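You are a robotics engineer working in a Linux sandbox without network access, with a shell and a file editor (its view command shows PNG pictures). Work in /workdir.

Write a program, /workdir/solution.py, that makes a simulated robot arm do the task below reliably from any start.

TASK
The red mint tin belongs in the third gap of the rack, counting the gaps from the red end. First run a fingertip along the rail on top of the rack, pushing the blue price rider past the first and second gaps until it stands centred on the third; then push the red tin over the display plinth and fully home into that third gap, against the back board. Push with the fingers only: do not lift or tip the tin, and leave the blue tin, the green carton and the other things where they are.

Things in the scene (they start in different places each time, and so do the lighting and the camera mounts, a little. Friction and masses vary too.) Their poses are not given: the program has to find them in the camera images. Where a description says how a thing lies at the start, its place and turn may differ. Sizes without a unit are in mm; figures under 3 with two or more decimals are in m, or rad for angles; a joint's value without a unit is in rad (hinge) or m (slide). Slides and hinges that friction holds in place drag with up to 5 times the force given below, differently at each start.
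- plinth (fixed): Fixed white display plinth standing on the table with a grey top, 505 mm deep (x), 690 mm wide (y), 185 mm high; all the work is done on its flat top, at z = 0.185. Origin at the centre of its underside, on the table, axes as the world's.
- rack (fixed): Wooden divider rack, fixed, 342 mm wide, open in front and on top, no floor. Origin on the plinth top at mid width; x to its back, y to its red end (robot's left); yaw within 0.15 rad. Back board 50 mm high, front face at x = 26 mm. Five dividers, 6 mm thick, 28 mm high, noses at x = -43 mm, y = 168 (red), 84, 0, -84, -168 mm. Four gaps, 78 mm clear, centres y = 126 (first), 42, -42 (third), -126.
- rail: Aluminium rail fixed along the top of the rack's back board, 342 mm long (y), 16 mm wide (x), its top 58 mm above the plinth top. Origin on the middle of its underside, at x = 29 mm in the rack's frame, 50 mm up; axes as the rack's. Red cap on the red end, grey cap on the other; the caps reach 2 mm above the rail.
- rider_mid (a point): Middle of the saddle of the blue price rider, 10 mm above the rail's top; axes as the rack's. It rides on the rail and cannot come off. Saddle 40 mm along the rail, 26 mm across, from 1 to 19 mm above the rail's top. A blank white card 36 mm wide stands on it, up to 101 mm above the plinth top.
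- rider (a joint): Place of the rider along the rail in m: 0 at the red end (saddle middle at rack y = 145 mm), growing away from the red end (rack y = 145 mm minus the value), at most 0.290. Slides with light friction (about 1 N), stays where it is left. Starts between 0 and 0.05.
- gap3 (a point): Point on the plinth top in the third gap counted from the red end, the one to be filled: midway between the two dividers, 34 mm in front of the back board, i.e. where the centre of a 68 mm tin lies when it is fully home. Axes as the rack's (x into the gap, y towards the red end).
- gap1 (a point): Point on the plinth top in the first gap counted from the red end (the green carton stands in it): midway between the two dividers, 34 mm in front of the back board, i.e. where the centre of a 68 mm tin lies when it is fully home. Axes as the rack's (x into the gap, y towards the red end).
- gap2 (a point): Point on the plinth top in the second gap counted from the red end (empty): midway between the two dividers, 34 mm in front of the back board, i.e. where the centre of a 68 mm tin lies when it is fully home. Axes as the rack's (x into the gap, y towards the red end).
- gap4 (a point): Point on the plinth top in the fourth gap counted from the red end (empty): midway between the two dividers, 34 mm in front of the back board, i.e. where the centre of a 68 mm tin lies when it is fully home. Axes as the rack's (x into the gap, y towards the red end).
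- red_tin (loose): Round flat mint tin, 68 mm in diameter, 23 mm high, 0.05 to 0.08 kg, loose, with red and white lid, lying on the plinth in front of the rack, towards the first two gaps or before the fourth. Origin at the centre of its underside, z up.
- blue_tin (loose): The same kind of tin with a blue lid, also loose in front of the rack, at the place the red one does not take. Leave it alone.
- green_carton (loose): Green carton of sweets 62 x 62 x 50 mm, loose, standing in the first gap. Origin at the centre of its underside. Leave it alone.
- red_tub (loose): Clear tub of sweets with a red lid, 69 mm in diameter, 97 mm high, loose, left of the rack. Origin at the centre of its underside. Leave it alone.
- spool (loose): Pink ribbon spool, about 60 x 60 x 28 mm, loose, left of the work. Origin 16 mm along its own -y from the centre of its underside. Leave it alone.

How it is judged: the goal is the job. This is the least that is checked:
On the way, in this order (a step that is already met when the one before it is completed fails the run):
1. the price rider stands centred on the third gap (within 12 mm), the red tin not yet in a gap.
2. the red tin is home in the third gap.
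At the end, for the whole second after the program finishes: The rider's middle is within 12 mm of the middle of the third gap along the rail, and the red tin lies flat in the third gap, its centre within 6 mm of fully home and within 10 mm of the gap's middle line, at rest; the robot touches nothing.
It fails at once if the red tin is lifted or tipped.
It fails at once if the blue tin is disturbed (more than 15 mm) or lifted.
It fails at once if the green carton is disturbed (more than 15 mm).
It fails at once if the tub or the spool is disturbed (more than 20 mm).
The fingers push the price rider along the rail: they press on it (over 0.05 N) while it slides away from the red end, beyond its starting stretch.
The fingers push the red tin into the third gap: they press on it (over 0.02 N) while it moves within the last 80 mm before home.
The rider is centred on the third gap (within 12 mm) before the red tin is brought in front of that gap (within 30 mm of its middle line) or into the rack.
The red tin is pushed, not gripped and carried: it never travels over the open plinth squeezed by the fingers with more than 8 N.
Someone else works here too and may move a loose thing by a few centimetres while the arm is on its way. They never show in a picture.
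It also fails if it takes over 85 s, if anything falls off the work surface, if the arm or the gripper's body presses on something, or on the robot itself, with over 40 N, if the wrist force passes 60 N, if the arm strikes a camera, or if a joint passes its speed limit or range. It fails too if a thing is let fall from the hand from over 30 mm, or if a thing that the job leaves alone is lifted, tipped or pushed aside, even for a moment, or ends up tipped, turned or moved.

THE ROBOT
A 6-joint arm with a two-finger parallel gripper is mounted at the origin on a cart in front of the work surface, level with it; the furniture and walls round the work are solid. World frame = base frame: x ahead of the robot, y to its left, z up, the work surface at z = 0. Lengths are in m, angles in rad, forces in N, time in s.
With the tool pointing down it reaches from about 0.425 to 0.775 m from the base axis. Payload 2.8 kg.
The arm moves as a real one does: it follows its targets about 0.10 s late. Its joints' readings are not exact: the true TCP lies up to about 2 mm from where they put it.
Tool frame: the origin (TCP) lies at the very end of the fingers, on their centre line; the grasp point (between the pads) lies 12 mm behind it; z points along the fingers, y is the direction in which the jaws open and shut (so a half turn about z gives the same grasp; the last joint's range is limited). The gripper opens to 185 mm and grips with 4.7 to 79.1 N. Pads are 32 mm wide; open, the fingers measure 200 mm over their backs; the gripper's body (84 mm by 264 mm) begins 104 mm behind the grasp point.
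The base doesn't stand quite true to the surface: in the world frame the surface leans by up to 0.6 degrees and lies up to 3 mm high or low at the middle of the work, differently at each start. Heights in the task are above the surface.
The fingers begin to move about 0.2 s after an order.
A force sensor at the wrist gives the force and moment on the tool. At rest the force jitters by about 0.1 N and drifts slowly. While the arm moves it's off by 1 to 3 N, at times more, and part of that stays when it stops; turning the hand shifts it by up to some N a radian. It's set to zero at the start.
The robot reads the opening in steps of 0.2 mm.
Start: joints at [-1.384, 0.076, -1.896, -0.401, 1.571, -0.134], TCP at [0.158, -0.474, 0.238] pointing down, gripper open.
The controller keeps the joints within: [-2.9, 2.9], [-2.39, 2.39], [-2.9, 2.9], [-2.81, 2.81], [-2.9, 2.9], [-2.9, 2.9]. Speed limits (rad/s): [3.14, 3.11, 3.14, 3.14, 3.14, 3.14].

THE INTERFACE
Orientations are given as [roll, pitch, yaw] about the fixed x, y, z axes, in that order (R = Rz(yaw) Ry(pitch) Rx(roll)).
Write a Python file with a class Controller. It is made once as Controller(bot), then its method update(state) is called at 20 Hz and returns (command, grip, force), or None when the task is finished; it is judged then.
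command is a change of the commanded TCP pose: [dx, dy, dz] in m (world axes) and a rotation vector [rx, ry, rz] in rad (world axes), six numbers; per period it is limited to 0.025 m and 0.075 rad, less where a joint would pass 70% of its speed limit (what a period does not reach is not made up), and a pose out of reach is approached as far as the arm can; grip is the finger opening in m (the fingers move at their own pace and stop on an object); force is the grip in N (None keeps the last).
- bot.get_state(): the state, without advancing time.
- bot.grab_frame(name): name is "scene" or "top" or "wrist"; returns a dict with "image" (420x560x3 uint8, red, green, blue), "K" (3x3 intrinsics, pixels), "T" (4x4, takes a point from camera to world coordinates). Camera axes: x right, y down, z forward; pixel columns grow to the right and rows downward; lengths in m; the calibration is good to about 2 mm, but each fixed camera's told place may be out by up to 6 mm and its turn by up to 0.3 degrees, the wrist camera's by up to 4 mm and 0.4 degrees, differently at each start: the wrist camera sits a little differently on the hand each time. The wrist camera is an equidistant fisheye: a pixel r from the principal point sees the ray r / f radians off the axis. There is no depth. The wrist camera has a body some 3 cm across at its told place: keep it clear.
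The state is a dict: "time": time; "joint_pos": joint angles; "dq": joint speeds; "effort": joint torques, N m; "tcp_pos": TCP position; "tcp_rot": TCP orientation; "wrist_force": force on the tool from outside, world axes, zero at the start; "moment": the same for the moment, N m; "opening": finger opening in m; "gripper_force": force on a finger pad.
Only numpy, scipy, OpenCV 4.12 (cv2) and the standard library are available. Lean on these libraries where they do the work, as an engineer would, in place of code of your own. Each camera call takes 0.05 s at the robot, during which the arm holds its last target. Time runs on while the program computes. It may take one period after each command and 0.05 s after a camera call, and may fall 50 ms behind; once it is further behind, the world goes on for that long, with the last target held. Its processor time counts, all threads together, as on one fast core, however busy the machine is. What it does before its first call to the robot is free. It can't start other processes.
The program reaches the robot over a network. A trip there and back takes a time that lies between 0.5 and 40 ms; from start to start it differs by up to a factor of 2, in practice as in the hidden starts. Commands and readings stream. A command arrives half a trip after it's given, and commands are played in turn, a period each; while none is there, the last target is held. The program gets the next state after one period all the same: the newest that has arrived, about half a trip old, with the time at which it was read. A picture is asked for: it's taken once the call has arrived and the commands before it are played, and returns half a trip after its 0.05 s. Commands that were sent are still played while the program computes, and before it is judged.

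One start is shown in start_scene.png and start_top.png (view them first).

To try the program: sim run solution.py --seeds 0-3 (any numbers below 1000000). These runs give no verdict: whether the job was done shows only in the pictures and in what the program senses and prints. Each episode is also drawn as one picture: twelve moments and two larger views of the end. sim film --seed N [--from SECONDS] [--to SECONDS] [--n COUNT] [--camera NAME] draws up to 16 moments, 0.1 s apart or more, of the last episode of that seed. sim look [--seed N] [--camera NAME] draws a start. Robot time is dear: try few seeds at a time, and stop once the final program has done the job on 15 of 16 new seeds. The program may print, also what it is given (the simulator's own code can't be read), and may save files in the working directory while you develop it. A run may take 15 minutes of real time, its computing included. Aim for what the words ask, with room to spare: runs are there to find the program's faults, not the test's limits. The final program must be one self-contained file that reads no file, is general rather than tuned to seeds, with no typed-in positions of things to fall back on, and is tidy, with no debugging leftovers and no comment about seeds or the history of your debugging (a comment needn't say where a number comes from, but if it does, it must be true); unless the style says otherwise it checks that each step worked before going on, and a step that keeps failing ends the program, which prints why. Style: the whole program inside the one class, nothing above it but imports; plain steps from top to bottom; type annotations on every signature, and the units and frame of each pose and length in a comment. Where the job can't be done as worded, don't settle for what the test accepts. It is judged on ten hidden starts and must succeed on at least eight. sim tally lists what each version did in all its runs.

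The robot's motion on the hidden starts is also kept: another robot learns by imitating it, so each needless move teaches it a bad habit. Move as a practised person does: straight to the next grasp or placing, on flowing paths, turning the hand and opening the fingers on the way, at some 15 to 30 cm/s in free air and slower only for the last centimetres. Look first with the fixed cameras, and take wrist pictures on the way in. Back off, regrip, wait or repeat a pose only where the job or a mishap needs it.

View /workdir/start_scene.png

View /workdir/start_top.png

```bash
cd /workdir; ls -la; sim --help; sim run --help; sim look --help; sim film --help; nproc; python3 -V
```

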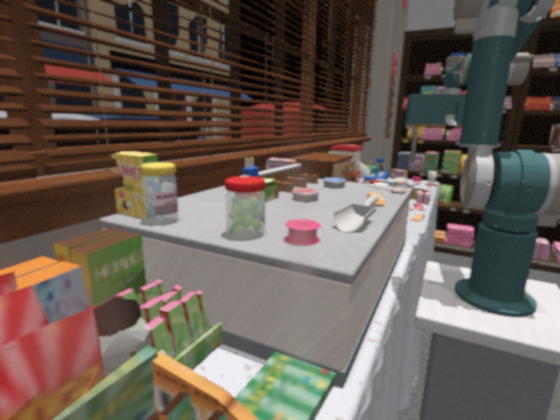

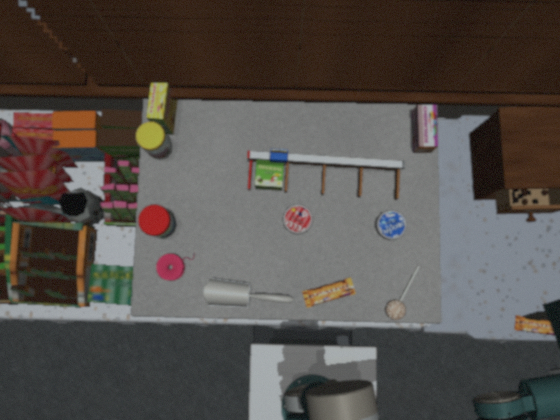

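```text
total 724
drwxr-xr-x  3 agent agent   4096 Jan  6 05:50 .
drwxr-xr-x 23 root  root    4096 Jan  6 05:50 ..
drwxr-xr-x  2 agent agent   4096 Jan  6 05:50 pics
-rw-r--r--  1 agent agent 367066 Jan  1  1970 start_scene.png
-rw-r--r--  1 agent agent 359332 Jan  1  1970 start_top.png
usage: sim [-h] {run,look,film,tally} ...

positional arguments:
  {run,look,film,tally}

options:
  -h, --help            show this help message and exit
usage: sim run [-h] [--seeds SEEDS] [--film] program

positional arguments:
  program

options:
  -h, --help     show this help message and exit
  --seeds SEEDS
  --film
usage: sim look [-h] [--seed SEED] [--camera CAMERA]

options:
  -h, --help       show this help message and exit
  --seed SEED
  --camera CAMERA
usage: sim film [-h] [--seed SEED] [--from START] [--to STOP] [--n N]
                [--camera CAMERA]

options:
  -h, --help       show this help message and exit
  --seed SEED
  --from START
  --to STOP
  --n N
  --camera CAMERA
4
Python 3.13.15
```

```bash
cd /workdir; mkdir -p d; cat > probe.py <<'E'
import numpy as np, cv2, pickle, time, os
class Controller:
    def __init__(s,bot):
        s.bot=bot
        d={n:bot.grab_frame(n) for n in ("scene","top","wrist")}
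        d['state']=bot.get_state()
        np.set_printoptions(precision=4,suppress=True)
        for n in ("scene","top","wrist"): print(n,d[n]['K'],d[n]['T'],d[n].keys())
        print(d['state'])
        pickle.dump(d,open('/workdir/d/p%d.pkl'%int(time.time()*1000),'wb'))
    def update(s,st): return None
E
time sim run probe.py --seeds 0-1; ls -la d pics; sim look --seed 1 --camera wrist;  sim look --seed 2 --camera top
```

```text
seed 0: ran (1.49 s)
  peaks (forces smoothed over 0.04 s; joint_speed as a share of its limit): {'wrist_N': 0.02, 'joint_speed': 0.0}
  printed:
    scene [[336.6993   0.     283.0236]
     [  0.     336.6993 209.5263]
     [  0.       0.       1.    ]] [[-0.9073 -0.0771  0.4134  0.1129]
     [-0.4196  0.2281 -0.8786  0.8194]
     [-0.0265 -0.9706 -0.2393  0.3624]
     [ 0.      0.      0.      1.    ]] dict_keys(['image', 'K', 'T'])
    top [[560.8234   0.     271.743 ]
     [  0.     560.8234 205.5845]
     [  0.       0.       1.    ]] [[ 0.0026 -0.9889  0.1483  0.2973]
     [-1.     -0.0021  0.0038  0.1082]
     [-0.0034 -0.1484 -0.9889  1.4658]
     [ 0.      0.      0.      1.    ]] dict_keys(['image', 'K', 'T'])
    wrist [[325.1923   0.     281.7287]
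     [  0.     325.1923 211.4192]
     [  0.       0.       1.    ]] [[-0.9491 -0.3081 -0.0662  0.1913]
     [-0.3151  0.9276  0.2006 -0.5347]
     [-0.0004  0.2113 -0.9774  0.446 ]
     [ 0.      0.      0.      1.    ]] dict_keys(['image', 'K', 'T'])
    {'time': 0.1833, 'joint_pos': array([-1.384 ,  0.0767, -1.8965, -0.4005,  1.5708, -0.134 ]), 'dq': array([-0.0028,  0.0002, -0.0011,  0.0046,  0.    ,  0.0011]), 'effort': array([ -0.0613, -28.9288,  18.1507,  -5.4111,   0.0226,  -0.0261]), 'tcp_pos': array([ 0.1576, -0.474 ,  0.2377]), 'tcp_rot': array([-3.1413,  0.0019, -1.25  ]), 'wrist_force': array([ 0.0672,  0.1072, -0.0089]), 'moment': array([ 0.006 , -0.001 ,  0.0038]), 'gripper_force': 0.0, 'opening': 0.184647}
seed 1: ran (1.47 s)
  peaks (forces smoothed over 0.04 s; joint_speed as a share of its limit): {'wrist_N': 0.02, 'joint_speed': 0.0}
  printed:
    scene [[336.6993   0.     283.0236]
     [  0.     336.6993 209.5263]
     [  0.       0.       1.    ]] [[-0.8894 -0.1163  0.4421  0.132 ]
     [-0.4571  0.2194 -0.8619  0.84  ]
     [ 0.0033 -0.9687 -0.2483  0.3606]
     [ 0.      0.      0.      1.    ]] dict_keys(['image', 'K', 'T'])
    top [[560.8234   0.     271.743 ]
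     [  0.     560.8234 205.5845]
     [  0.       0.       1.    ]] [[-0.0191 -0.9931  0.1159  0.3089]
     [-0.9998  0.0184 -0.0072  0.1064]
     [ 0.005  -0.116  -0.9932  1.4599]
     [ 0.      0.      0.      1.    ]] dict_keys(['image', 'K', 'T'])
    wrist [[325.1923   0.     281.7287]
     [  0.     325.1923 211.4192]
     [  0.       0.       1.    ]] [[-0.9491 -0.3081 -0.0662  0.1913]
     [-0.3151  0.9276  0.2007 -0.5347]
     [-0.0004  0.2113 -0.9774  0.446 ]
     [ 0.      0.      0.      1.    ]] dict_keys(['image', 'K', 'T'])
    {'time': 0.175, 'joint_pos': array([-1.384 ,  0.0767, -1.8965, -0.4005,  1.5708, -0.134 ]), 'dq': array([ 0.0027,  0.0022,  0.0018, -0.0018, -0.0026,  0.0028]), 'effort': array([  0.1461, -20.5261,  18.1158,  -5.3855,   0.0696,   0.0507]), 'tcp_pos': array([ 0.1576, -0.474 ,  0.2377]), 'tcp_rot': array([-3.1413,  0.0019, -1.25  ]), 'wrist_force': array([ 0.0274, -0.0628, -0.126 ]), 'moment': array([-0.0066, -0.0005,  0.0152]), 'gripper_force': 0.0, 'opening': 0.184647}
2 run
d:
total 4152
drwxr-xr-x 2 agent agent    4096 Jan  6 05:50 .
drwxr-xr-x 4 agent agent    4096 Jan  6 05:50 ..
-rw-r--r-- 1 agent agent 2118547 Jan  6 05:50 p1799214630540.pkl
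-rw-r--r-- 1 agent agent 2118547 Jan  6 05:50 p1799214630631.pkl

pics:
total 8
drwxr-xr-x 2 agent agent 4096 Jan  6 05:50 .
drwxr-xr-x 4 agent agent 4096 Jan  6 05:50 ..
picture: /workdir/pics/look_1.png
picture: /workdir/pics/look_2.png

real	0m6.512s
user	0m0.031s
sys	0m0.000s
```

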